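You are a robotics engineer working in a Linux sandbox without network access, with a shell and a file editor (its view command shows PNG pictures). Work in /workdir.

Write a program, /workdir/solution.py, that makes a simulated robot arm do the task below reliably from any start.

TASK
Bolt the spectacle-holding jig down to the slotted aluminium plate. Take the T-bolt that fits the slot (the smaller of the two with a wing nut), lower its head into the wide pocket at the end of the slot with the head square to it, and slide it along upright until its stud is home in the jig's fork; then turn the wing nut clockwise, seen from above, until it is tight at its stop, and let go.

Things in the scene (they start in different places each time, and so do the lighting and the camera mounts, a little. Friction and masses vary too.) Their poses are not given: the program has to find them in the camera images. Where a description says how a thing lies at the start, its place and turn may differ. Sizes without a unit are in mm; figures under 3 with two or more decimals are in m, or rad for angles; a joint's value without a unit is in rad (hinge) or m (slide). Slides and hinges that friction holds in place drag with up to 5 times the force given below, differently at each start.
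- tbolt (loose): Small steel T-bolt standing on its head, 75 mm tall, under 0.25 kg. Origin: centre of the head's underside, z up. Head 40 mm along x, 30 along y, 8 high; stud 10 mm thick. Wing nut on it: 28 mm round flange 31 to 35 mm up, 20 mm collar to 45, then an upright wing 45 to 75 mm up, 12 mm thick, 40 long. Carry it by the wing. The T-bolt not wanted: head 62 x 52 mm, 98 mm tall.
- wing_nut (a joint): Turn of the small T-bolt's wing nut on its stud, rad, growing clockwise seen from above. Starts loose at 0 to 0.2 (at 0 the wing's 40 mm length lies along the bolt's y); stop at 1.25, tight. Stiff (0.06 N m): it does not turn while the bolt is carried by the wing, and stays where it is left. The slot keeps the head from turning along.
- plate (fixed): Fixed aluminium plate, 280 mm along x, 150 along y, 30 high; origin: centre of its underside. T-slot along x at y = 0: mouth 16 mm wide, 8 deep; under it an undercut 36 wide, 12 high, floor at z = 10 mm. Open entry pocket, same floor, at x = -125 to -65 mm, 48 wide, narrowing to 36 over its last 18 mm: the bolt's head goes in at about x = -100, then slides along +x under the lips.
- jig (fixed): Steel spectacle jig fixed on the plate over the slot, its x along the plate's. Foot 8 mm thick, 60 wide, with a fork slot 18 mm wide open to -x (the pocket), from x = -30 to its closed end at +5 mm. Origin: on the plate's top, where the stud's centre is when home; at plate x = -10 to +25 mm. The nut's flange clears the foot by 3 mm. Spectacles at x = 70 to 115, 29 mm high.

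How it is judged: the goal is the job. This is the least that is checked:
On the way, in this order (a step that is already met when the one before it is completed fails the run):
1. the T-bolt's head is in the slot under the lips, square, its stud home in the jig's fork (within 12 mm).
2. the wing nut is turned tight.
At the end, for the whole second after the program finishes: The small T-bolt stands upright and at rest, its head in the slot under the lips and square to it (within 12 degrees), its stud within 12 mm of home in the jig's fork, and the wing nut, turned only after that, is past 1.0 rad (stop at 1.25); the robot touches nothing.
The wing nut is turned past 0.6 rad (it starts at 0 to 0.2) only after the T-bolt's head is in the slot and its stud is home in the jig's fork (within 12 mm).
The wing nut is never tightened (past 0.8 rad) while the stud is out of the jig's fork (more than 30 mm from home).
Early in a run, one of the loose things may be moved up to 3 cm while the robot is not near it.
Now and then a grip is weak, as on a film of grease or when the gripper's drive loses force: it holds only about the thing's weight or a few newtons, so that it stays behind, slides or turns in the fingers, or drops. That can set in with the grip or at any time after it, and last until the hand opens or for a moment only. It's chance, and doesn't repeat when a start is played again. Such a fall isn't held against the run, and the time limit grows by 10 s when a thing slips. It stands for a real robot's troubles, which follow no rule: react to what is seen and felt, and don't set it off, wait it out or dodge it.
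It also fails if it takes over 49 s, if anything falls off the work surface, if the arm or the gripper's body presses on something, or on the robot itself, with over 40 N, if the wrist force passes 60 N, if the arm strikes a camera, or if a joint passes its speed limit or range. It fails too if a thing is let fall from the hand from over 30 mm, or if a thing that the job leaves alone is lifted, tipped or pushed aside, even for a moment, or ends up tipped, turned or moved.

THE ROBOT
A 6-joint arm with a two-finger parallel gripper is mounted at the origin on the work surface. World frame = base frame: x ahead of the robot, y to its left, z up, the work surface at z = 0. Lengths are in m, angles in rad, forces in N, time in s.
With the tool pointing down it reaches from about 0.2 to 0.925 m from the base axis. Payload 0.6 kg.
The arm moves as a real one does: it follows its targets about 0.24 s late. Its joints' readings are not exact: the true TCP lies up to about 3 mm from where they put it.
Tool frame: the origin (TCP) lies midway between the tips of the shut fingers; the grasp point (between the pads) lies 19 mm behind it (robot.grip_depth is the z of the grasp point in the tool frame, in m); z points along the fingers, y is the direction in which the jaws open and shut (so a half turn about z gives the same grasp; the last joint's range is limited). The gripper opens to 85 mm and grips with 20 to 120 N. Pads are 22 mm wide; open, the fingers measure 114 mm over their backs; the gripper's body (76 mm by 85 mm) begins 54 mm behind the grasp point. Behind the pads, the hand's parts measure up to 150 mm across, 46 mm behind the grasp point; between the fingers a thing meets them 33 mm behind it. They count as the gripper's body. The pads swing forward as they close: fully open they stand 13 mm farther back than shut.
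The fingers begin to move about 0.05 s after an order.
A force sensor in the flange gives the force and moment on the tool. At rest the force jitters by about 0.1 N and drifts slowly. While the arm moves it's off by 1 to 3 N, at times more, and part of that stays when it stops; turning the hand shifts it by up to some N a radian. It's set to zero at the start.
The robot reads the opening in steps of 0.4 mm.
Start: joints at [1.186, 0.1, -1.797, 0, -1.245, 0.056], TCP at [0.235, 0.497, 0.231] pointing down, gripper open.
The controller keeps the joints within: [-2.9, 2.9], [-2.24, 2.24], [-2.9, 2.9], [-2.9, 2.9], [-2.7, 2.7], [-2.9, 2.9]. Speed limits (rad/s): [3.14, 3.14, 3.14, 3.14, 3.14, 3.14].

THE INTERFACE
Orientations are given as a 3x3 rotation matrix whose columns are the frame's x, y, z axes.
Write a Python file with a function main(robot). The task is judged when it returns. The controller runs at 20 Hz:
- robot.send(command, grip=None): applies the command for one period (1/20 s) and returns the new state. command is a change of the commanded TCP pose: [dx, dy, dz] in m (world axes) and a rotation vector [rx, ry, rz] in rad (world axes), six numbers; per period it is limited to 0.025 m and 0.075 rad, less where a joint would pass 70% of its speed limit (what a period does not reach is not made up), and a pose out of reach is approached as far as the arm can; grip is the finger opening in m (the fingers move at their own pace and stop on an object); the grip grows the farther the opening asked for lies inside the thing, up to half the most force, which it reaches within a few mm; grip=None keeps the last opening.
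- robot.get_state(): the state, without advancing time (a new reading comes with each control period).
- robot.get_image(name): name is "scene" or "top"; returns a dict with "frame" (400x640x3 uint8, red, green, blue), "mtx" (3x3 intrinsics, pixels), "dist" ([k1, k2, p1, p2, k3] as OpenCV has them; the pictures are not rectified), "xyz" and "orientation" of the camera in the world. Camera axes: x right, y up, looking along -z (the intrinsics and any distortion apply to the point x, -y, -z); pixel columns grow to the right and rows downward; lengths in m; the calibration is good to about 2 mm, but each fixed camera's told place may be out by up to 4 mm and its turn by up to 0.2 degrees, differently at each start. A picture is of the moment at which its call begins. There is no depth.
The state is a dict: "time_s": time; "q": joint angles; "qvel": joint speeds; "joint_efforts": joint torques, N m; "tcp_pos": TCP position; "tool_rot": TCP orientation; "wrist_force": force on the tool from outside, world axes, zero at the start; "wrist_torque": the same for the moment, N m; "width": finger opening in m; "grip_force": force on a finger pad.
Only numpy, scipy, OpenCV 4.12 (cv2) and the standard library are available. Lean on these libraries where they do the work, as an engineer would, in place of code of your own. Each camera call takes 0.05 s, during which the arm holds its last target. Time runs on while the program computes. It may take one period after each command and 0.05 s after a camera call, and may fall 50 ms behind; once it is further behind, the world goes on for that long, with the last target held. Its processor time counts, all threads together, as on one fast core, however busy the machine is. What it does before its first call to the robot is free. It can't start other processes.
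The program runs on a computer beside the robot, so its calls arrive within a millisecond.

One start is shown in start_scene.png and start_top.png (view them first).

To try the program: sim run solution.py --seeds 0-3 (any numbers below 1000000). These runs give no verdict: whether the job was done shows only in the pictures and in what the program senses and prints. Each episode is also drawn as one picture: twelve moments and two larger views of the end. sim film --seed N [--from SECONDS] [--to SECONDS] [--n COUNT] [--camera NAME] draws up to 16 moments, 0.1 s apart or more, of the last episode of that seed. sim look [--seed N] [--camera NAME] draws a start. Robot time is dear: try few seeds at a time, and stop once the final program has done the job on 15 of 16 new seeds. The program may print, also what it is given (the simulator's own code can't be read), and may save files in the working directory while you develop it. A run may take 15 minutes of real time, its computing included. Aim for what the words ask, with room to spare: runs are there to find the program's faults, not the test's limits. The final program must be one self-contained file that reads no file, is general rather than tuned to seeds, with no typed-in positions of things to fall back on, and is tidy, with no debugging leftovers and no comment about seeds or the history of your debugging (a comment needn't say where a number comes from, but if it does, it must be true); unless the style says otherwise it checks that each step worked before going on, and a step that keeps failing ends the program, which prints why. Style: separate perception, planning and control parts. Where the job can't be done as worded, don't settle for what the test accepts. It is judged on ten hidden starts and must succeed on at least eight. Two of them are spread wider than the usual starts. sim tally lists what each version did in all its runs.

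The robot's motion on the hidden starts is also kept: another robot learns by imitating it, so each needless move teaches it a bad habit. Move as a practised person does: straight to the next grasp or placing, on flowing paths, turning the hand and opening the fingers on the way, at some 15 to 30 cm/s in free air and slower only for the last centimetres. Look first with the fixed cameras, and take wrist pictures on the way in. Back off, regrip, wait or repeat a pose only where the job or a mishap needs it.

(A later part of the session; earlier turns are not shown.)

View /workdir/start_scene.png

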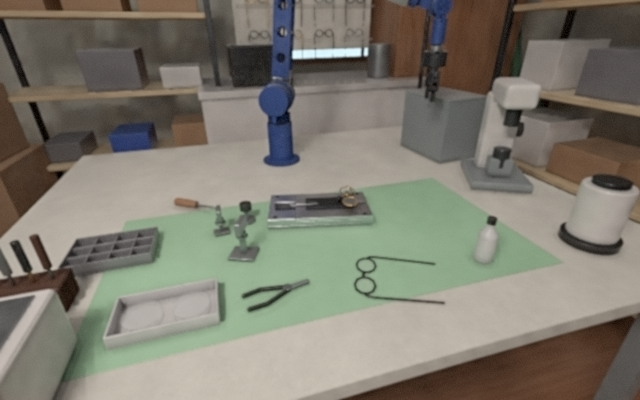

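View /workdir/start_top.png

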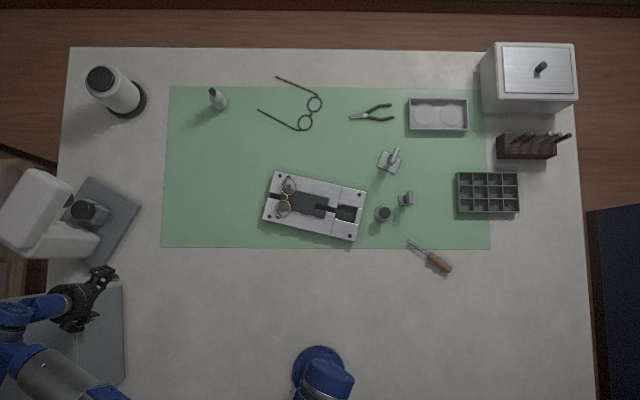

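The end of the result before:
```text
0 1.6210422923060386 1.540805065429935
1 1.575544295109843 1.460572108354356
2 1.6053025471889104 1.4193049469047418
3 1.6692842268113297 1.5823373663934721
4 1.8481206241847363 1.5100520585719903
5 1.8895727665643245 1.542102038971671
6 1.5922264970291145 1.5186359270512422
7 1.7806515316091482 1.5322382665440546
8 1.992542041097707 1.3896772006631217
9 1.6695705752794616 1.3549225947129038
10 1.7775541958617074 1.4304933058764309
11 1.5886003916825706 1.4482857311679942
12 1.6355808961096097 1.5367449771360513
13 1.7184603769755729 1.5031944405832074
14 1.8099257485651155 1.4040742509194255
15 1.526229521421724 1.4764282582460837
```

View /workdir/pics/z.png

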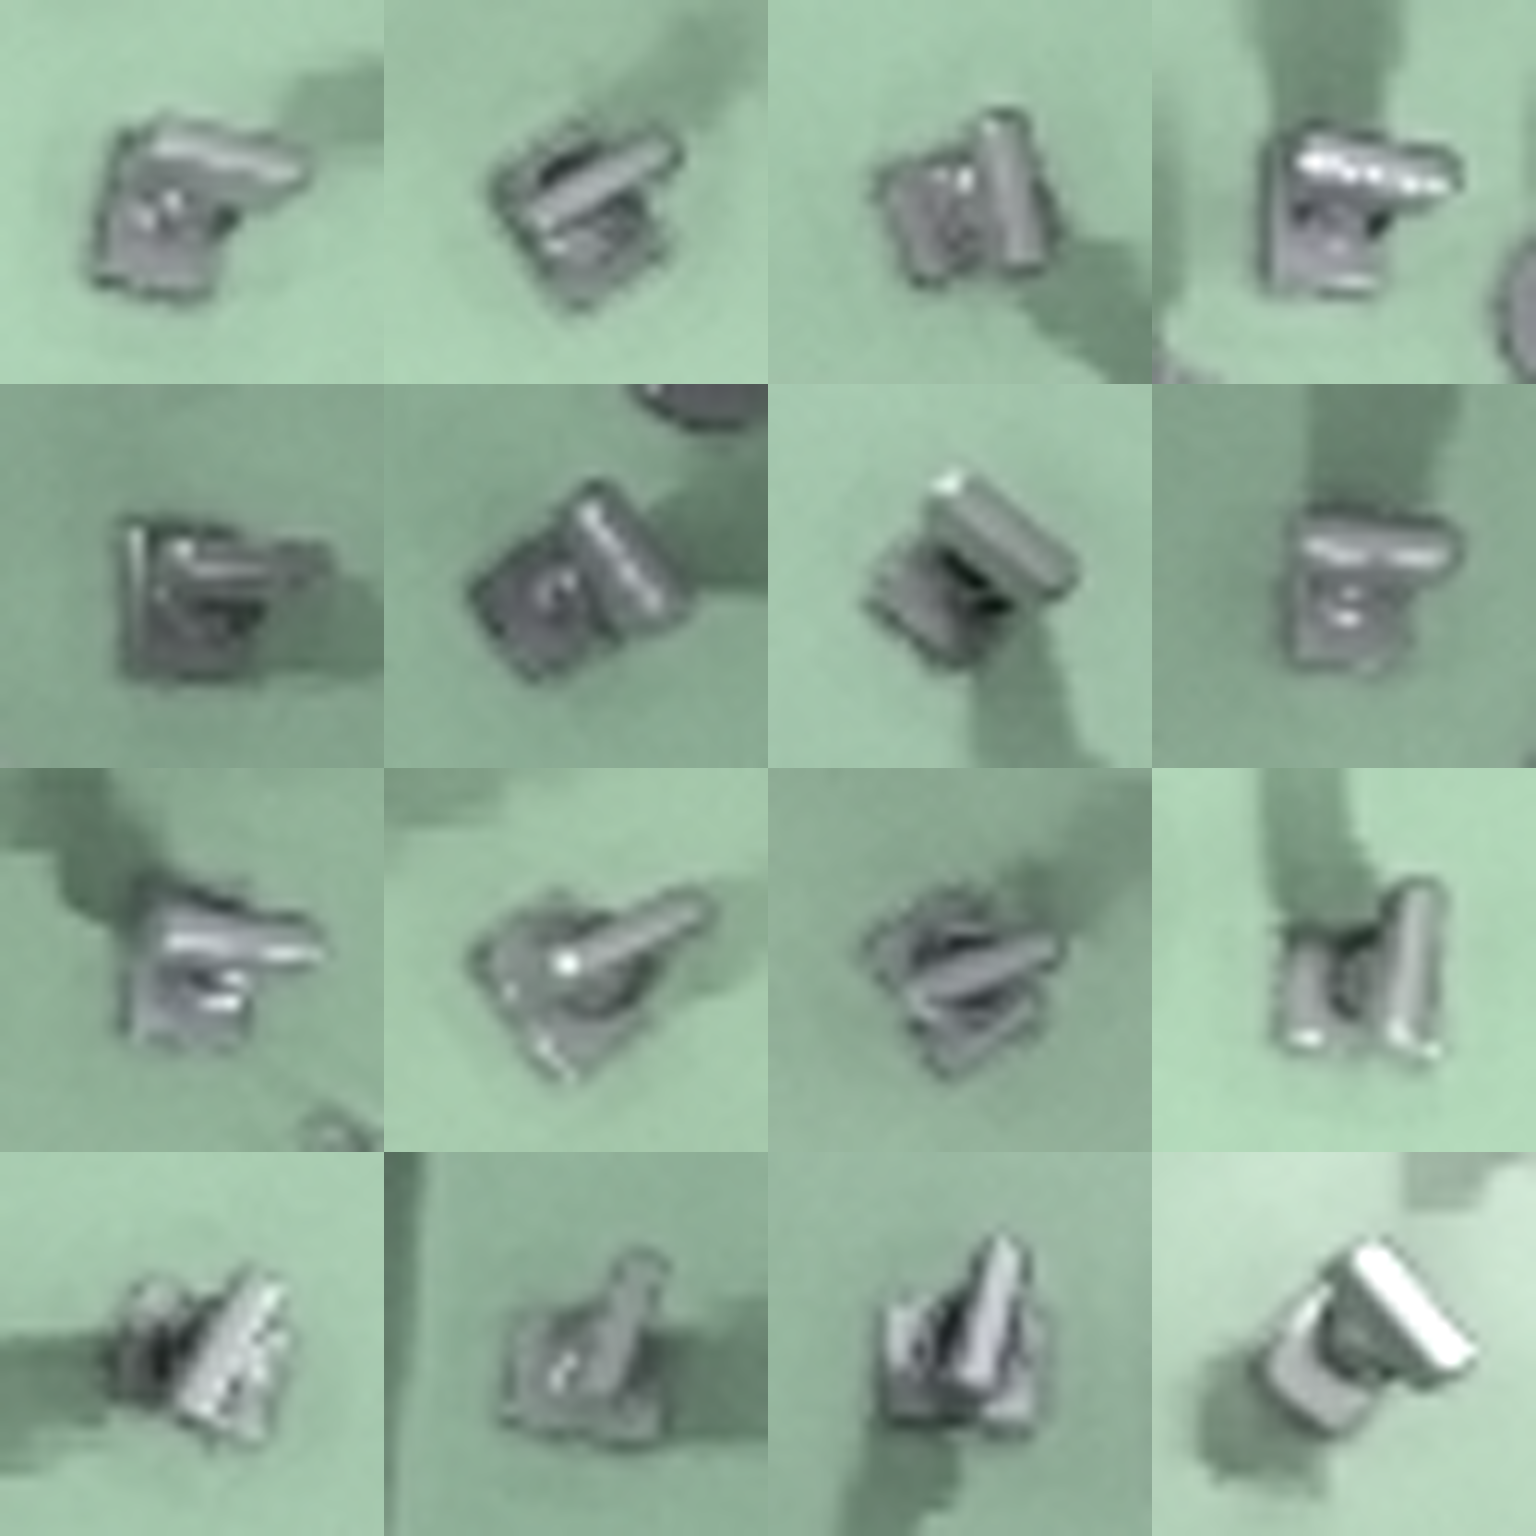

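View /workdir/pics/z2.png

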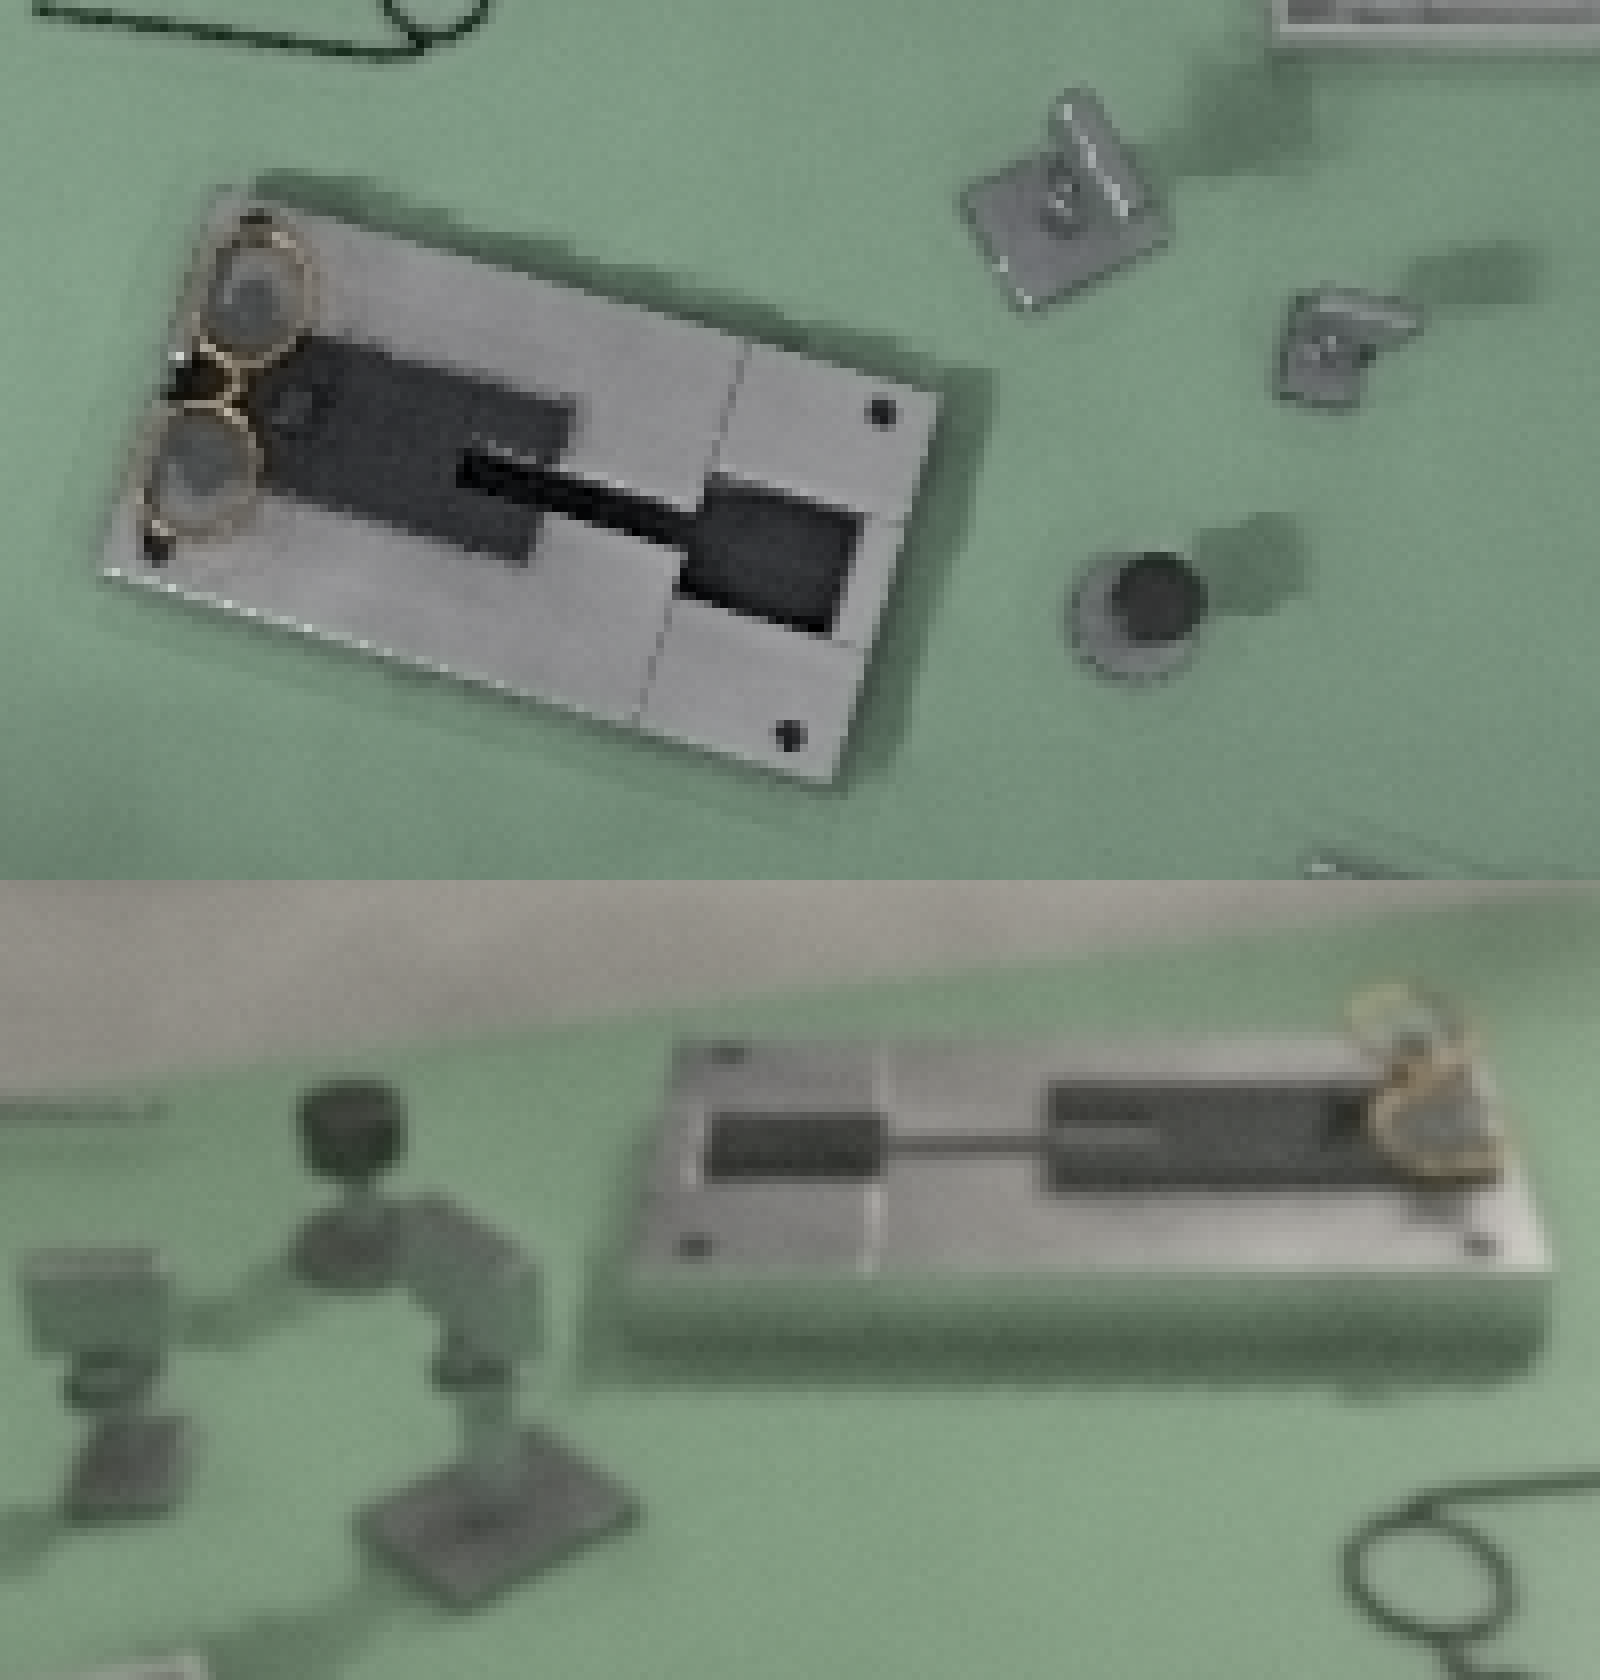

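```bash
cd /workdir; cat > z3.py <<'E'
import pickle,cv2,numpy as np
P=[(357,94),(751,146),(1274,184),(1787,118),(352,472),(840,473),(1281,473),(1729,446),(313,821),(852,776),(1237,833),(1774,817),(266,1175),(766,1081),(1236,1086),(1801,1130)]
ims=[]
def green(f):
    f=f.astype(np.float32); return (f[...,1]-(f[...,0]+f[...,2])/2)/(f.mean(2)+3)
for k,(x,y) in enumerate(P):
    d=pickle.load(open(f'data/cap{k}.pkl','rb'))
    u=int((x%480)/1.5+180);v=int((y%330)/1.5+100)
    g=green(d['top'][0]['frame'])[v-16:v+16,u-16:u+16]
    print(k,np.median(g).round(3),np.percentile(g,3).round(3),g[:5,:5].std().round(3))
    ims.append(cv2.resize(np.clip(g*600+50,0,255).astype('uint8'),None,fx=7,fy=7,interpolation=cv2.INTER_NEAREST))
a=np.vstack([np.hstack(ims[i*4:i*4+4]) for i in range(4)])
d=pickle.load(open(f'data/cap8.pkl','rb'))
b=np.vstack([cv2.resize(np.clip(green(d[c][0]['frame'])*600+50,0,255).astype('uint8'),(717,448)) for c in ('top','scene')])
cv2.imwrite('pics/z.png',np.hstack([a,b]))
E
python3 z3.py
```

View /workdir/pics/z.png

```text
0 0.169 0.027 0.003
1 0.169 0.033 0.003
2 0.17 0.019 0.003
3 0.159 0.0 0.002
4 0.172 0.045 0.003
5 0.175 0.015 0.003
6 0.162 0.054 0.002
7 0.168 0.018 0.004
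8 0.173 0.017 0.009
9 0.171 0.051 0.005
10 0.16 0.028 0.004
11 0.171 0.048 0.003
12 0.164 0.036 0.003
13 0.17 0.058 0.019
14 0.154 0.008 0.004
15 0.117 0.032 0.005
```

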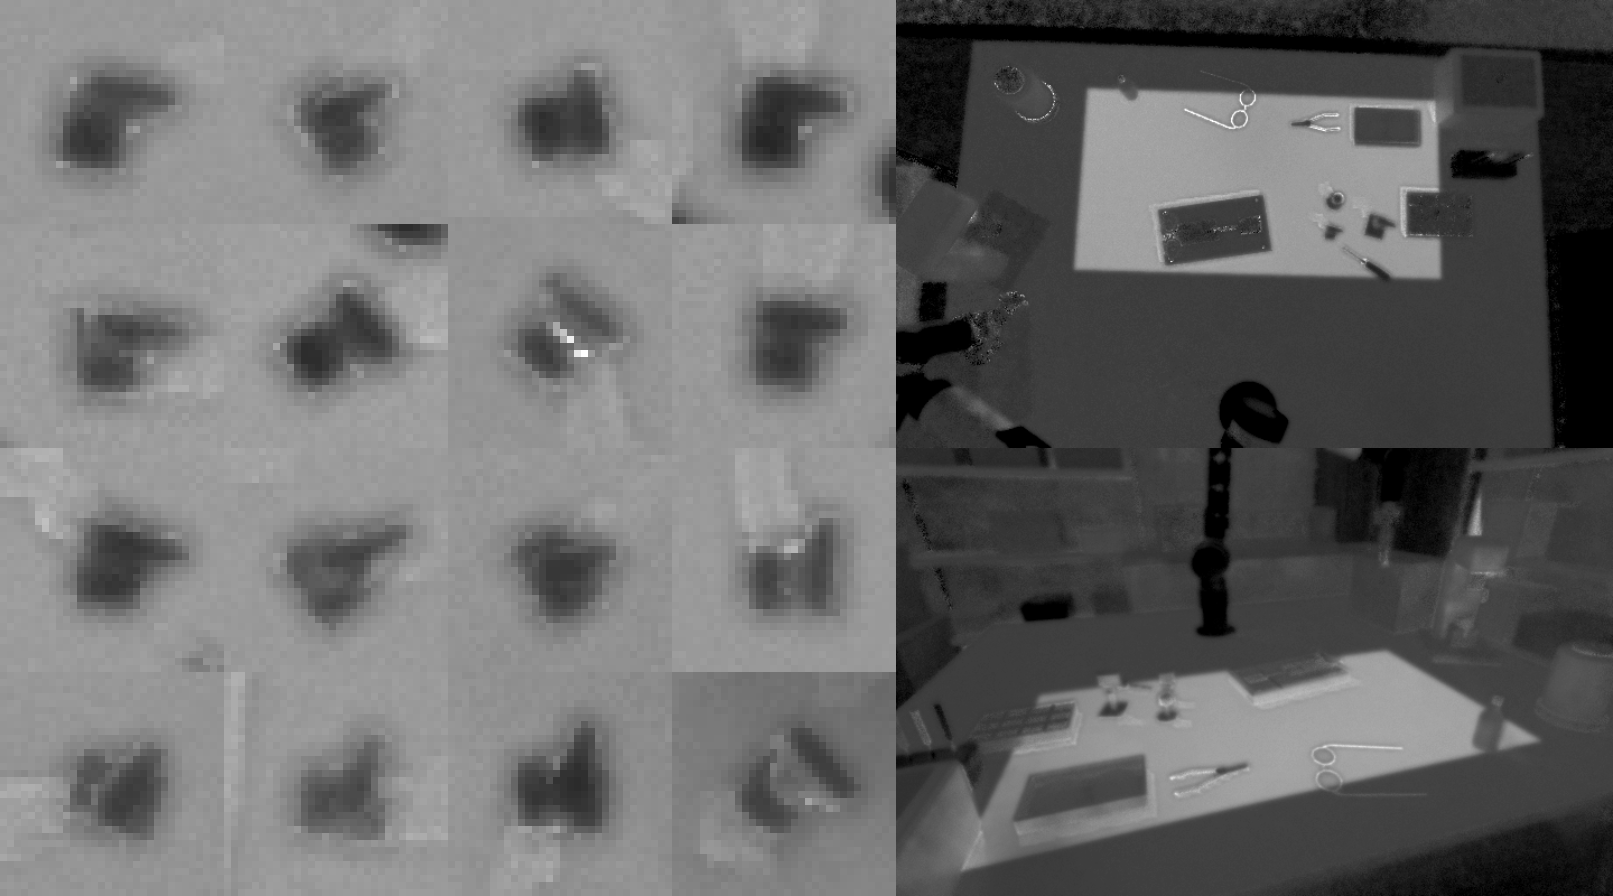

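```bash
cd /workdir; cat > per.py <<'E'
import numpy as np, cv2
from scipy.optimize import least_squares
from scipy.spatial.transform import Rotation
cv2.setNumThreads(1)
MM=1e-3
def rot_z(a):
    c,s=np.cos(a),np.sin(a); return np.array([[c,-s,0],[s,c,0],[0,0,1.]])
class View:
    def __init__(s,im):
        s.K,s.dist,s.pos=im['mtx'],im['dist'],np.asarray(im['xyz'])
        s.R=np.asarray(im['orientation'])*[1,-1,-1]
        f=im['frame'].astype(np.float32)
        s.luma=cv2.cvtColor(f,cv2.COLOR_RGB2GRAY)
        s.green=f[...,1]-(f[...,0]+f[...,2])/2
        s.frame=im['frame']
    def project(s,P):
        c=(np.asarray(P)-s.pos)@s.R
        n=c[...,:2]/c[...,2:]
        r2=(n*n).sum(-1,keepdims=True)
        return n*(1+r2*(s.dist[0]+r2*(s.dist[1]+r2*s.dist[4])))*[s.K[0,0],s.K[1,1]]+s.K[:2,2]
    def on_plane(s,px,z):
        n=cv2.undistortPoints(np.asarray(px,float).reshape(-1,1,2),s.K,s.dist)[:,0]
        d=np.c_[n,np.ones(len(n))]@s.R.T
        return s.pos+d*((z-s.pos[2])/d[:,2:])
    def sample(s,img,P):
        uv=s.project(P).astype(np.float32)
        return cv2.remap(img,uv,None,cv2.INTER_LINEAR,borderMode=cv2.BORDER_REPLICATE)
def box(lx,ly,*zs): return np.array([[x*lx/2,y*ly/2,z] for z in zs for x,y in((1,1),(-1,1),(-1,-1),(1,-1))])*MM
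def cyl(d,*zs):
    a=np.arange(10)*np.pi/5
    return np.array([[d*.51*np.cos(t),d*.51*np.sin(t),z] for z in zs for t in a])*MM
PARTS=[(box(40,30,0,8),0),(box(40,30,8),0),(cyl(10,8,31),0),(cyl(28,31,35),0),(cyl(20,35,45),0),(box(12,40,45,75),1),(box(11,39,75),1)]
def outlines(v,pos,R,nut):
    Rs=(R,R@rot_z(-nut))
    return [v.project(p@Rs[w].T+pos) for p,w in PARTS]
def depth_in(pts,grid):
    h=pts[cv2.convexHull(pts.astype(np.float32),returnPoints=False)[:,0]]
    e=np.roll(h,-1,0)-h
    n=np.c_[-e[:,1],e[:,0]]/(np.hypot(*e.T)[:,None]+1e-9)
    return (n.astype(np.float32)@grid-(n*h).sum(1).astype(np.float32)[:,None]).min(0)
class Patch:
    def __init__(s,v,pos,R,soft,pad=5):
        s.v=v;s.soft=soft
        p=np.vstack(outlines(v,pos,R,0.1))
        (u0,v0),(u1,v1)=np.floor(p.min(0)-pad).astype(int),np.ceil(p.max(0)+pad).astype(int)+1
        s.sl=np.s_[v0:v1,u0:u1]; s.o=(u0,v0)
        s.L=v.luma[s.sl]; s.G=v.green[s.sl]
        s.shape=s.L.shape
        yy,xx=np.mgrid[s.sl]; s.grid=np.array([xx.ravel(),yy.ravel()],np.float32)
    def layers(s,pos,R,nut):
        free=np.ones(s.grid.shape[1],np.float32); out=[]
        for o in outlines(s.v,pos,R,nut)[::-1]:
            c=.5+.5*np.tanh(depth_in(o,s.grid)/s.soft)
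            out.append(free*c); free=free-out[-1]
        return np.stack(out+[free],-1).reshape(*s.shape,-1)
    def resid(s,pos,R,nut,wg=2.,sig=2.0):
        W=s.layers(pos,R,nut)
        W2=W*W*W
        den=cv2.GaussianBlur(W2,(0,0),sig)+1e-4
        mean=s.L.mean()
        loc=cv2.GaussianBlur(W2*(s.L-mean)[...,None],(0,0),sig)/den
        s.model=(W*loc).sum(-1)+mean
        rl=(s.L-s.model).ravel()
        B=cv2.GaussianBlur(W,(0,0),1.0).reshape(-1,W.shape[-1])
        B=np.c_[B,B[:,-1]*(cv2.GaussianBlur(s.L,(0,0),1.).ravel()-mean)/30]
        g=s.G.ravel()
        co=np.linalg.solve(B.T@B+0.05*np.eye(B.shape[1]),B.T@g)
        rg=g-B@co
        r=np.r_[rl,wg*rg].astype(float)/8
        return r/(1+r*r)**.25
def blobs(v):
    ratio=cv2.GaussianBlur(v.green,(0,0),.7)/(cv2.GaussianBlur(v.luma,(0,0),1.2)+3)
    mat=(ratio>.085).astype(np.uint8)
    n,lab,st,_=cv2.connectedComponentsWithStats(cv2.morphologyEx(mat,cv2.MORPH_OPEN,np.ones((3,3))))
    m=lab==1+np.argmax(st[1:,4])
    hull=cv2.fillConvexPoly(np.zeros_like(mat),cv2.convexHull(cv2.findNonZero(m.astype(np.uint8))),1)
    hull=cv2.erode(hull,np.ones((5,5)))
    bg=cv2.medianBlur(np.clip(ratio*1000,0,255).astype(np.uint8),41)/1000
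    bg=np.maximum(bg,.1)
    fg=np.clip((1-ratio/bg)/.65,0,1)*hull
    return fg.astype(np.float32),hull
def find(v):
    fg,hull=blobs(v)
    n,lab,st,ce=cv2.connectedComponentsWithStats((fg>.35).astype(np.uint8))
    res=[]
    for i in range(1,n):
        if not 60<st[i,4]<420: continue
        p=v.on_plane(ce[i],.03)[0]*[1,1,0]
        pa=Patch(v,p,np.eye(3),1.3,pad=8)
        best=None
        for yaw in np.arange(12)*np.pi/12:
            T=1-pa.layers(p,rot_z(yaw),.1)[3:-3,3:-3,-1]
            sc=cv2.matchTemplate(fg[pa.sl],T,cv2.TM_CCOEFF_NORMED)
            _,m,_,l=cv2.minMaxLoc(sc)
            if best is None or m>best[0]: best=(m,yaw,v.on_plane(v.project(p)+np.array(l)-3,0)[0],st[i,4])
        res.append(best)
    return sorted(res,key=lambda r:-r[0])
def refine(v,p,yaw,nut=.1,soft=.6,**kw):
    pa=Patch(v,p,rot_z(yaw),soft)
    f=lambda x: pa.resid(p+[(x[0]-10)*1e-3,(x[1]-10)*1e-3,0],rot_z(yaw+(x[2]-10)*.05),nut+(x[3]-10)*.05,**kw)
    r=least_squares(f,np.ones(4)*10,diff_step=.02,max_nfev=15,xtol=1e-3,ftol=1e-4)
    x=r.x-10
    return p+[x[0]*1e-3,x[1]*1e-3,0],yaw+x[2]*.05,nut+x[3]*.05,pa,r
E
cat > t1.py <<'E'
from per import *
import pickle,time
ims=[]
def draw(v,p,yaw,nut):
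    c=v.project(p+[0,0,.037]).round().astype(int); S=7;h=22
    im=cv2.resize(np.clip(v.frame[c[1]-h:c[1]+h,c[0]-16:c[0]+16,::-1]*1.4,0,255).astype('uint8'),None,fx=S,fy=S,interpolation=cv2.INTER_CUBIC)
    for i,o in enumerate(outlines(v,p,rot_z(yaw),nut)):
        if i in(1,3,5): cv2.polylines(im,[cv2.convexHull((((o-c+[16,h])+.5)*S).astype(np.int32))],True,(0,0,255),1)
    return im
for k in range(16):
    d=pickle.load(open(f'data/cap{k}.pkl','rb'))
    t=time.time();v=View(d['top'][0]);s=View(d['scene'][0])
    c=find(v);t1=time.time()
    p,yaw,nut,pa,r=refine(v,c[0][2],c[0][1]);t2=time.time()
    p2,yaw2,nut2,pa2,r2=refine(s,p,yaw,soft=1.1)
    print(k,[(round(a[0],2),int(a[3])) for a in c[:3]],p[:2].round(3),((p2-p)[:2]*1e3).round(1),'head',np.degrees([c[0][1],yaw,yaw2]).round(1),'wing',np.degrees([yaw-nut,yaw2-nut2]).round(1),'nut',np.round([nut,nut2],2),round(t1-t,2),round(t2-t1,2))
    ims+=[draw(v,p,yaw,nut),draw(s,p2,yaw2,nut2)]
cv2.imwrite('pics/z.png',np.vstack([np.hstack(ims[i*8:i*8+8]) for i in range(4)]))
E
OMP_NUM_THREADS=1 python3 t1.py
```

View /workdir/pics/z.png

```text
0 [(0.94, 206), (0.93, 234), (0.91, 234)] [ 0.596 -0.286] [-10.4  -1.9] head [165.  168.3 168.1] wing [170.4 155. ] nut [-0.04  0.23] 0.49 0.14
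1 [(0.93, 219), (0.93, 228), (0.92, 161)] [ 0.593 -0.141] [ 13.4 -13. ] head [ 0.  30.  50.1] wing [-6.  45.7] nut [0.63 0.08] 0.29 0.26
2 [(0.96, 180), (0.92, 209), (0.73, 103)] [ 0.402 -0.181] [ 0.2 -0.3] head [105.  109.8 115.8] wing [ 93.9 101.2] nut [0.28 0.25] 0.34 0.08
3 [(0.93, 236), (0.91, 236), (0.88, 208)] [0.804 0.323] [-12.7  -1.8] head [45.  27.3 54.3] wing [ 78.5 -26.4] nut [-0.89  1.41] 0.28 0.19
4 [(0.94, 183), (0.94, 250), (0.93, 207)] [ 0.507 -0.281] [-9.7 -1.1] head [15.   4.1  1.9] wing [0.3 5.5] nut [ 0.07 -0.06] 0.26 0.16
5 [(0.95, 209), (0.92, 241), (0.9, 223)] [ 0.485 -0.292] [ 5.6 -4.6] head [120.  124.5 137. ] wing [120.1 122.1] nut [0.08 0.26] 0.4 0.19
6 [(0.92, 216), (0.91, 162), (0.62, 124)] [ 0.616 -0.203] [0.7 0.1] head [0. 4. 2.] wing [-5.  -2.7] nut [0.16 0.08] 0.16 0.07
7 [(0.97, 193), (0.96, 268), (0.92, 217)] [ 0.559 -0.156] [3.1 0.8] head [ 0.  -2.3 -3.7] wing [-0.4 -5.4] nut [-0.03  0.03] 0.29 0.2
8 [(0.96, 198), (0.92, 219), (0.71, 191)] [ 0.468 -0.208] [15.2 -2.6] head [ 0.   0.9 13. ] wing [ -2.2 -18.6] nut [0.05 0.55] 0.31 0.08
9 [(0.96, 201), (0.95, 210), (0.92, 221)] [ 0.55 -0.32] [-0.9 -0.5] head [30.  30.5 29.7] wing [24.5  9.4] nut [0.11 0.35] 0.3 0.06
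10 [(0.96, 181), (0.95, 244), (0.92, 207)] [ 0.416 -0.135] [8.1 2.3] head [30.  31.5 20. ] wing [26.5 36.8] nut [ 0.09 -0.29] 0.24 0.04
11 [(0.95, 179), (0.95, 219), (0.94, 203)] [ 0.463 -0.228] [ 7.8 -2.6] head [90.  84.2 87.5] wing [78.7 82.9] nut [0.09 0.08] 0.24 0.09
12 [(0.95, 178), (0.95, 241), (0.93, 246)] [ 0.413 -0.109] [20.  -1.9] head [75.  73.3 75.2] wing [61.4 67.6] nut [0.21 0.13] 0.19 0.08
13 [(0.93, 165), (0.93, 191), (0.8, 158)] [ 0.594 -0.142] [-0.7 -2.1] head [75.  78.8 77.1] wing [65.4 73.2] nut [0.23 0.07] 0.3 0.13
14 [(0.97, 207), (0.92, 250), (0.81, 171)] [ 0.571 -0.127] [ 3.9 -2.1] head [75.  87.2 88. ] wing [74.7 77.8] nut [0.22 0.18] 0.39 0.2
15 [(0.94, 244), (0.91, 225), (0.87, 179)] [0.784 0.326] [-11.7   5.5] head [ 45.   93.1 125.4] wing [34.7 80.7] nut [1.02 0.78] 0.4 0.28
```

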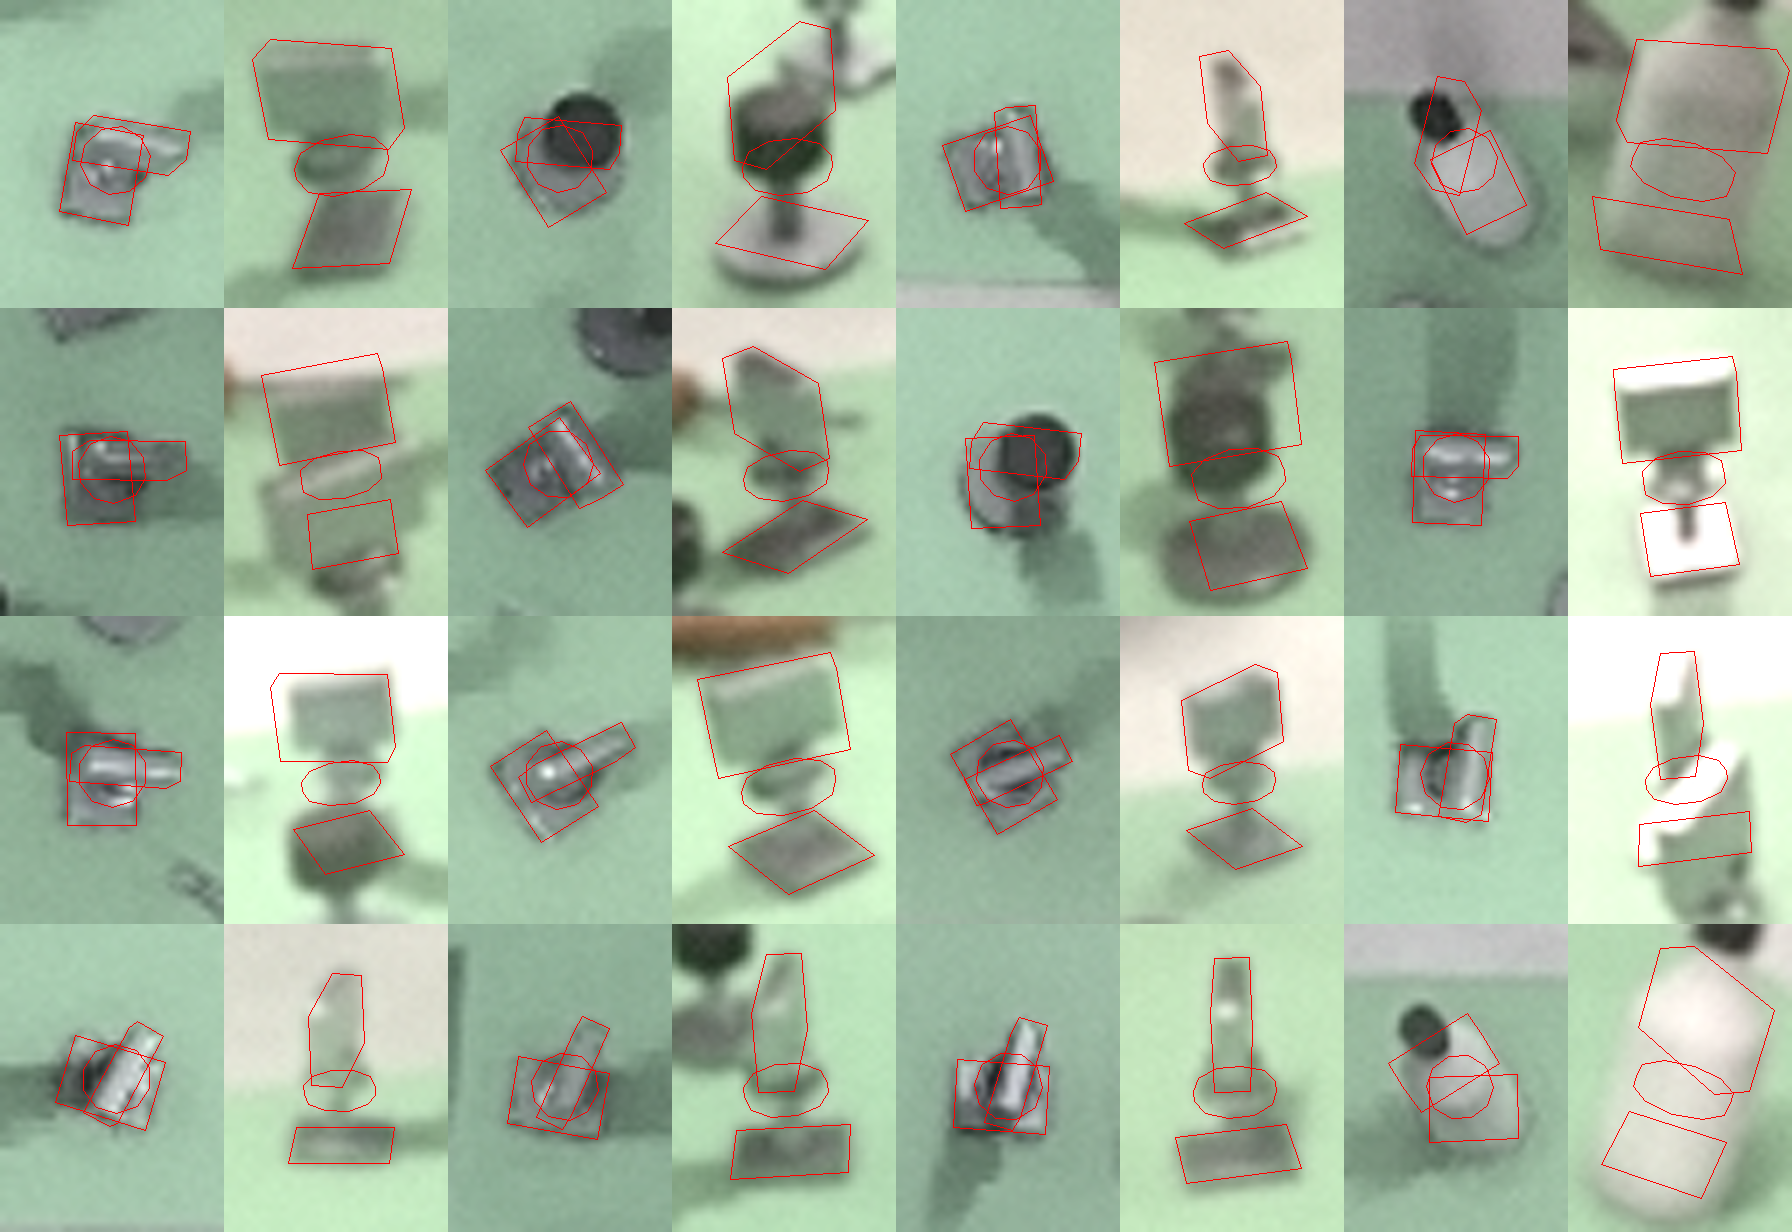

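```bash
cd /workdir; cat > t2.py <<'E'
from per import *
import pickle,time
P=[(357,94),(751,146),(1274,184),(1787,118),(352,472),(840,473),(1281,473),(1729,446),(313,821),(852,776),(1237,833),(1774,817),(266,1175),(766,1081),(1236,1086),(1801,1130)]
for k in range(16):
    d=pickle.load(open(f'data/cap{k}.pkl','rb'))
    v=View(d['top'][0]);x,y=P[k];u=np.array([(x%480)/1.5+180,(y%330)/1.5+100])
    fg,_=blobs(v)
    for c in find(v):
        if c[0]<.8: continue
        p,yaw,nut,pa,r=refine(v,c[2],c[1])
        good=np.linalg.norm(v.project(p+[0,0,.03])-u)<8
        W=pa.layers(p,rot_z(yaw),nut); sil=1-W[...,-1]
        out=cv2.dilate(sil,np.ones((3,3)))<.15
        matl=np.percentile(pa.L[out],70)
        dark=cv2.dilate(pa.L,cv2.getStructuringElement(2,(5,5))).min()/matl
        ring=out&(cv2.dilate(sil,np.ones((7,7)))>.5)
        print(k,'BOLT' if good else '    ',p[:2].round(2),'ncc %.2f area %d dark %.2f spill %.1f cost %.2f nut %.2f'%(c[0],c[3],dark,fg[pa.sl][ring].sum(),r.cost/pa.L.size,nut))
E
OMP_NUM_THREADS=1 python3 t2.py
```

```text
0 BOLT [ 0.6  -0.29] ncc 0.94 area 206 dark 0.73 spill 6.8 cost 0.15 nut -0.04
0      [ 0.49 -0.21] ncc 0.93 area 234 dark 0.40 spill 15.8 cost 0.28 nut 0.60
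0      [0.8  0.33] ncc 0.91 area 234 dark 0.37 spill 3.8 cost 0.38 nut 0.70
1      [ 0.59 -0.14] ncc 0.93 area 219 dark 0.37 spill 13.9 cost 0.26 nut 0.63
1      [0.78 0.37] ncc 0.93 area 228 dark 0.40 spill 2.5 cost 0.30 nut 0.55
1 BOLT [ 0.49 -0.11] ncc 0.92 area 161 dark 0.70 spill 4.6 cost 0.16 nut 0.02
2 BOLT [ 0.4  -0.18] ncc 0.96 area 180 dark 0.69 spill 5.7 cost 0.18 nut 0.28
2      [ 0.62 -0.22] ncc 0.92 area 209 dark 0.36 spill 11.1 cost 0.28 nut 0.40
3      [0.8  0.32] ncc 0.93 area 236 dark 0.38 spill 6.8 cost 0.55 nut -0.89
3      [ 0.53 -0.31] ncc 0.91 area 236 dark 0.37 spill 17.8 cost 0.30 nut 0.24
3 BOLT [ 0.56 -0.25] ncc 0.88 area 208 dark 0.69 spill 6.6 cost 0.33 nut 0.13
4 BOLT [ 0.51 -0.28] ncc 0.94 area 183 dark 0.62 spill 6.2 cost 0.14 nut 0.07
4      [0.77 0.36] ncc 0.94 area 250 dark 0.38 spill 5.1 cost 0.25 nut 0.30
4      [ 0.44 -0.2 ] ncc 0.93 area 207 dark 0.32 spill 15.0 cost 0.23 nut 0.54
5 BOLT [ 0.48 -0.29] ncc 0.95 area 209 dark 0.65 spill 6.1 cost 0.20 nut 0.08
5      [0.78 0.35] ncc 0.92 area 241 dark 0.31 spill 3.6 cost 0.25 nut 0.88
5      [ 0.55 -0.33] ncc 0.90 area 223 dark 0.34 spill 13.0 cost 0.26 nut 0.29
6      [ 0.62 -0.2 ] ncc 0.92 area 216 dark 0.38 spill 14.2 cost 0.35 nut 0.16
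6 BOLT [ 0.51 -0.19] ncc 0.91 area 162 dark 0.47 spill 4.2 cost 0.14 nut 0.11
7 BOLT [ 0.56 -0.16] ncc 0.97 area 193 dark 0.73 spill 8.1 cost 0.17 nut -0.03
7      [0.76 0.35] ncc 0.96 area 268 dark 0.41 spill 7.6 cost 0.16 nut 0.11
7      [ 0.49 -0.22] ncc 0.92 area 217 dark 0.49 spill 15.5 cost 0.20 nut 0.37
8 BOLT [ 0.47 -0.21] ncc 0.96 area 198 dark 0.64 spill 7.7 cost 0.20 nut 0.05
8      [ 0.55 -0.21] ncc 0.92 area 219 dark 0.35 spill 16.2 cost 0.27 nut 0.56
9 BOLT [ 0.55 -0.32] ncc 0.96 area 201 dark 0.69 spill 5.5 cost 0.14 nut 0.11
9      [ 0.41 -0.16] ncc 0.95 area 210 dark 0.39 spill 8.2 cost 0.25 nut 0.12
9      [0.8  0.31] ncc 0.92 area 221 dark 0.30 spill 3.9 cost 0.35 nut 0.69
10 BOLT [ 0.42 -0.13] ncc 0.96 area 181 dark 0.75 spill 4.6 cost 0.14 nut 0.09
10      [0.79 0.31] ncc 0.95 area 244 dark 0.43 spill 4.1 cost 0.23 nut 0.47
10      [ 0.57 -0.18] ncc 0.92 area 207 dark 0.42 spill 13.3 cost 0.21 nut 0.77
11 BOLT [ 0.46 -0.23] ncc 0.95 area 179 dark 0.64 spill 7.2 cost 0.21 nut 0.09
11      [0.79 0.3 ] ncc 0.95 area 219 dark 0.32 spill 3.2 cost 0.26 nut 0.48
11      [ 0.49 -0.14] ncc 0.94 area 203 dark 0.39 spill 10.8 cost 0.30 nut 0.22
12 BOLT [ 0.41 -0.11] ncc 0.95 area 178 dark 0.53 spill 4.4 cost 0.21 nut 0.21
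12      [0.79 0.31] ncc 0.95 area 241 dark 0.35 spill 3.0 cost 0.36 nut 0.70
12      [ 0.56 -0.32] ncc 0.93 area 246 dark 0.47 spill 11.2 cost 0.41 nut 0.60
13 BOLT [ 0.59 -0.14] ncc 0.93 area 165 dark 0.63 spill 4.8 cost 0.12 nut 0.23
13      [ 0.5  -0.15] ncc 0.93 area 191 dark 0.45 spill 10.5 cost 0.19 nut 0.18
14 BOLT [ 0.57 -0.13] ncc 0.97 area 207 dark 0.65 spill 7.6 cost 0.22 nut 0.22
14      [ 0.58 -0.21] ncc 0.92 area 250 dark 0.44 spill 17.9 cost 0.29 nut -0.01
14      [0.82 0.36] ncc 0.81 area 171 dark 0.30 spill 8.0 cost 0.58 nut 1.06
15      [0.78 0.33] ncc 0.94 area 244 dark 0.48 spill 4.7 cost 0.27 nut 1.02
15      [ 0.56 -0.18] ncc 0.91 area 225 dark 0.57 spill 9.8 cost 0.35 nut 0.12
15 BOLT [ 0.5  -0.28] ncc 0.87 area 179 dark 0.58 spill 6.7 cost 0.29 nut 0.21
```

```bash
cd /workdir; cat > t2.py <<'E'
from per import *
import pickle,time
P=[(357,94),(751,146),(1274,184),(1787,118),(352,472),(840,473),(1281,473),(1729,446),(313,821),(852,776),(1237,833),(1774,817),(266,1175),(766,1081),(1236,1086),(1801,1130)]
def cap(v,p):
    u,w=v.project(p+[0,0,.05]).round().astype(int)
    L=np.log(v.luma[w-18:w+19,u-18:u+19]+10)
    out=[]
    for r in (3.5,4,4.5,5,5.5):
        n=int(r+3); d=np.hypot(*np.mgrid[-n:n+1,-n:n+1]).astype(np.float32)
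        out.append(np.nanmax(cv2.matchTemplate(L,np.clip(d-r+.5,0,1),cv2.TM_CCOEFF_NORMED,mask=(d<r+2.5).astype(np.float32))))
    return np.round(out,2)
R=[]
for k in range(16):
    d=pickle.load(open(f'data/cap{k}.pkl','rb'))
    v=View(d['top'][0]);x,y=P[k];u=np.array([(x%480)/1.5+180,(y%330)/1.5+100])
    for c in find(v):
        p=c[2]
        good=np.linalg.norm(v.project(p+[0,0,.03])-u)<8
        R.append(('BOLT' if good else '    ',k,p[:2].round(2),round(c[0],2),c[3],cap(v,p)))
for r in sorted(R,key=lambda r:(r[0],r[2][1]>0)): print(*r)
E
OMP_NUM_THREADS=1 python3 t2.py
```

```text
     0 [ 0.49 -0.21] 0.93 234 [0.54 0.56 0.64 0.83 0.9 ]
     0 [ 0.37 -0.36] 0.74 191 [0.52 0.55 0.56 0.6  0.58]
     0 [ 0.79 -0.11] 0.6 118 [0.55 0.53 0.51 0.48 0.49]
     1 [ 0.6  -0.15] 0.93 219 [0.5  0.54 0.67 0.83 0.9 ]
     1 [ 0.39 -0.34] 0.73 261 [0.61 0.59 0.59 0.62 0.64]
     1 [ 0.73 -0.11] 0.6 107 [0.58 0.57 0.51 0.47 0.44]
     2 [ 0.63 -0.22] 0.92 209 [0.53 0.61 0.7  0.84 0.86]
     2 [ 0.39 -0.35] 0.73 253 [0.53 0.48 0.48 0.5  0.5 ]
     2 [ 0.76 -0.15] 0.62 124 [0.6  0.57 0.55 0.55 0.53]
     3 [ 0.53 -0.32] 0.91 236 [0.52 0.56 0.64 0.82 0.89]
     3 [ 0.77 -0.12] 0.61 133 [0.43 0.37 0.34 0.41 0.41]
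     3 [ 0.37 -0.25] 0.46 67 [0.41 0.42 0.4  0.4  0.36]
     4 [ 0.44 -0.21] 0.93 207 [0.49 0.56 0.7  0.85 0.89]
     4 [ 0.36 -0.35] 0.68 107 [0.44 0.52 0.57 0.56 0.6 ]
     4 [ 0.75 -0.13] 0.61 104 [0.61 0.55 0.51 0.46 0.47]
     5 [ 0.55 -0.33] 0.9 223 [0.51 0.62 0.73 0.83 0.84]
     5 [ 0.37 -0.36] 0.72 173 [0.52 0.45 0.46 0.5  0.55]
     5 [ 0.76 -0.15] 0.63 124 [0.58 0.56 0.51 0.47 0.46]
     6 [ 0.62 -0.21] 0.92 216 [0.55 0.53 0.64 0.77 0.82]
     6 [ 0.72 -0.15] 0.62 124 [0.48 0.44 0.39 0.37 0.35]
     7 [ 0.5  -0.22] 0.92 217 [0.5  0.52 0.58 0.75 0.84]
     7 [ 0.73 -0.12] 0.64 133 [0.52 0.46 0.4  0.44 0.43]
     7 [ 0.37 -0.3 ] 0.57 216 [0.53 0.53 0.52 0.51 0.48]
     8 [ 0.55 -0.22] 0.92 219 [0.51 0.58 0.69 0.85 0.9 ]
     8 [ 0.38 -0.33] 0.71 191 [0.66 0.63 0.61 0.58 0.58]
     8 [ 0.77 -0.13] 0.63 131 [0.52 0.45 0.39 0.34 0.33]
     9 [ 0.41 -0.16] 0.95 210 [0.52 0.55 0.64 0.84 0.94]
     9 [ 0.39 -0.36] 0.74 237 [0.5  0.52 0.54 0.57 0.59]
     9 [ 0.74 -0.14] 0.64 104 [0.58 0.58 0.53 0.52 0.48]
     10 [ 0.57 -0.19] 0.92 207 [0.51 0.59 0.69 0.85 0.9 ]
     10 [ 0.39 -0.37] 0.75 252 [0.57 0.62 0.65 0.7  0.71]
     10 [ 0.78 -0.13] 0.67 113 [0.53 0.54 0.52 0.5  0.48]
     11 [ 0.49 -0.14] 0.94 203 [0.5  0.56 0.61 0.76 0.84]
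     11 [ 0.37 -0.37] 0.65 257 [0.56 0.57 0.55 0.55 0.56]
     11 [ 0.75 -0.12] 0.63 130 [0.49 0.4  0.37 0.37 0.35]
     12 [ 0.56 -0.32] 0.93 246 [0.63 0.59 0.62 0.74 0.79]
     12 [ 0.78 -0.13] 0.62 102 [0.53 0.52 0.5  0.48 0.45]
     13 [ 0.5  -0.15] 0.93 191 [0.5  0.54 0.63 0.84 0.93]
     13 [ 0.76 -0.11] 0.58 101 [0.56 0.53 0.53 0.54 0.53]
     14 [ 0.58 -0.21] 0.92 250 [0.57 0.56 0.63 0.72 0.81]
     14 [ 0.37 -0.37] 0.66 313 [0.59 0.58 0.56 0.57 0.54]
     14 [ 0.8  -0.11] 0.62 126 [0.5  0.43 0.4  0.4  0.4 ]
     15 [ 0.56 -0.17] 0.91 225 [0.73 0.72 0.69 0.72 0.81]
     15 [ 0.75 -0.14] 0.64 119 [0.52 0.45 0.43 0.38 0.37]
     15 [ 0.37 -0.31] 0.56 147 [0.63 0.65 0.64 0.62 0.56]
     0 [0.79 0.33] 0.91 234 [0.86 0.86 0.77 0.7  0.62]
     1 [0.78 0.37] 0.93 228 [0.9  0.89 0.79 0.7  0.6 ]
     2 [0.81 0.35] 0.73 103 [0.72 0.71 0.65 0.6  0.53]
     3 [0.8  0.32] 0.93 236 [0.89 0.89 0.8  0.71 0.61]
     4 [0.77 0.36] 0.94 250 [0.85 0.84 0.75 0.7  0.6 ]
     5 [0.78 0.35] 0.92 241 [0.89 0.88 0.79 0.72 0.63]
     7 [0.76 0.35] 0.96 268 [0.9  0.89 0.81 0.74 0.63]
     8 [0.83 0.35] 0.67 94 [0.84 0.87 0.81 0.69 0.63]
     9 [0.79 0.31] 0.92 221 [0.83 0.82 0.76 0.7  0.62]
     10 [0.78 0.3 ] 0.95 244 [0.89 0.87 0.8  0.73 0.61]
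     11 [0.78 0.29] 0.95 219 [0.9  0.89 0.79 0.72 0.66]
     12 [0.79 0.31] 0.95 241 [0.91 0.9  0.8  0.72 0.61]
     13 [0.81 0.33] 0.8 158 [0.88 0.85 0.78 0.71 0.62]
     14 [0.81 0.35] 0.81 171 [0.87 0.85 0.78 0.72 0.62]
     15 [0.78 0.33] 0.94 244 [0.9  0.89 0.79 0.73 0.64]
BOLT 0 [ 0.6  -0.29] 0.94 206 [0.57 0.59 0.55 0.44 0.48]
BOLT 1 [ 0.49 -0.11] 0.92 161 [0.7  0.67 0.61 0.51 0.48]
BOLT 2 [ 0.4  -0.18] 0.96 180 [0.61 0.66 0.64 0.57 0.6 ]
BOLT 3 [ 0.56 -0.25] 0.88 208 [0.51 0.49 0.48 0.54 0.53]
BOLT 4 [ 0.51 -0.28] 0.94 183 [0.62 0.64 0.68 0.69 0.64]
BOLT 5 [ 0.48 -0.3 ] 0.95 209 [0.57 0.61 0.62 0.61 0.71]
BOLT 6 [ 0.51 -0.19] 0.91 162 [0.64 0.63 0.6  0.65 0.64]
BOLT 7 [ 0.56 -0.16] 0.97 193 [0.55 0.58 0.57 0.6  0.6 ]
BOLT 8 [ 0.47 -0.21] 0.96 198 [0.58 0.63 0.64 0.64 0.59]
BOLT 9 [ 0.55 -0.32] 0.96 201 [0.58 0.56 0.5  0.47 0.43]
BOLT 10 [ 0.42 -0.13] 0.96 181 [0.6  0.54 0.49 0.42 0.39]
BOLT 11 [ 0.46 -0.23] 0.95 179 [0.55 0.6  0.59 0.62 0.62]
BOLT 12 [ 0.41 -0.11] 0.95 178 [0.7  0.72 0.68 0.66 0.59]
BOLT 13 [ 0.59 -0.14] 0.93 165 [0.71 0.7  0.66 0.68 0.65]
BOLT 14 [ 0.57 -0.13] 0.97 207 [0.56 0.55 0.56 0.55 0.55]
BOLT 15 [ 0.5  -0.27] 0.87 179 [0.65 0.7  0.7  0.7  0.64]
```

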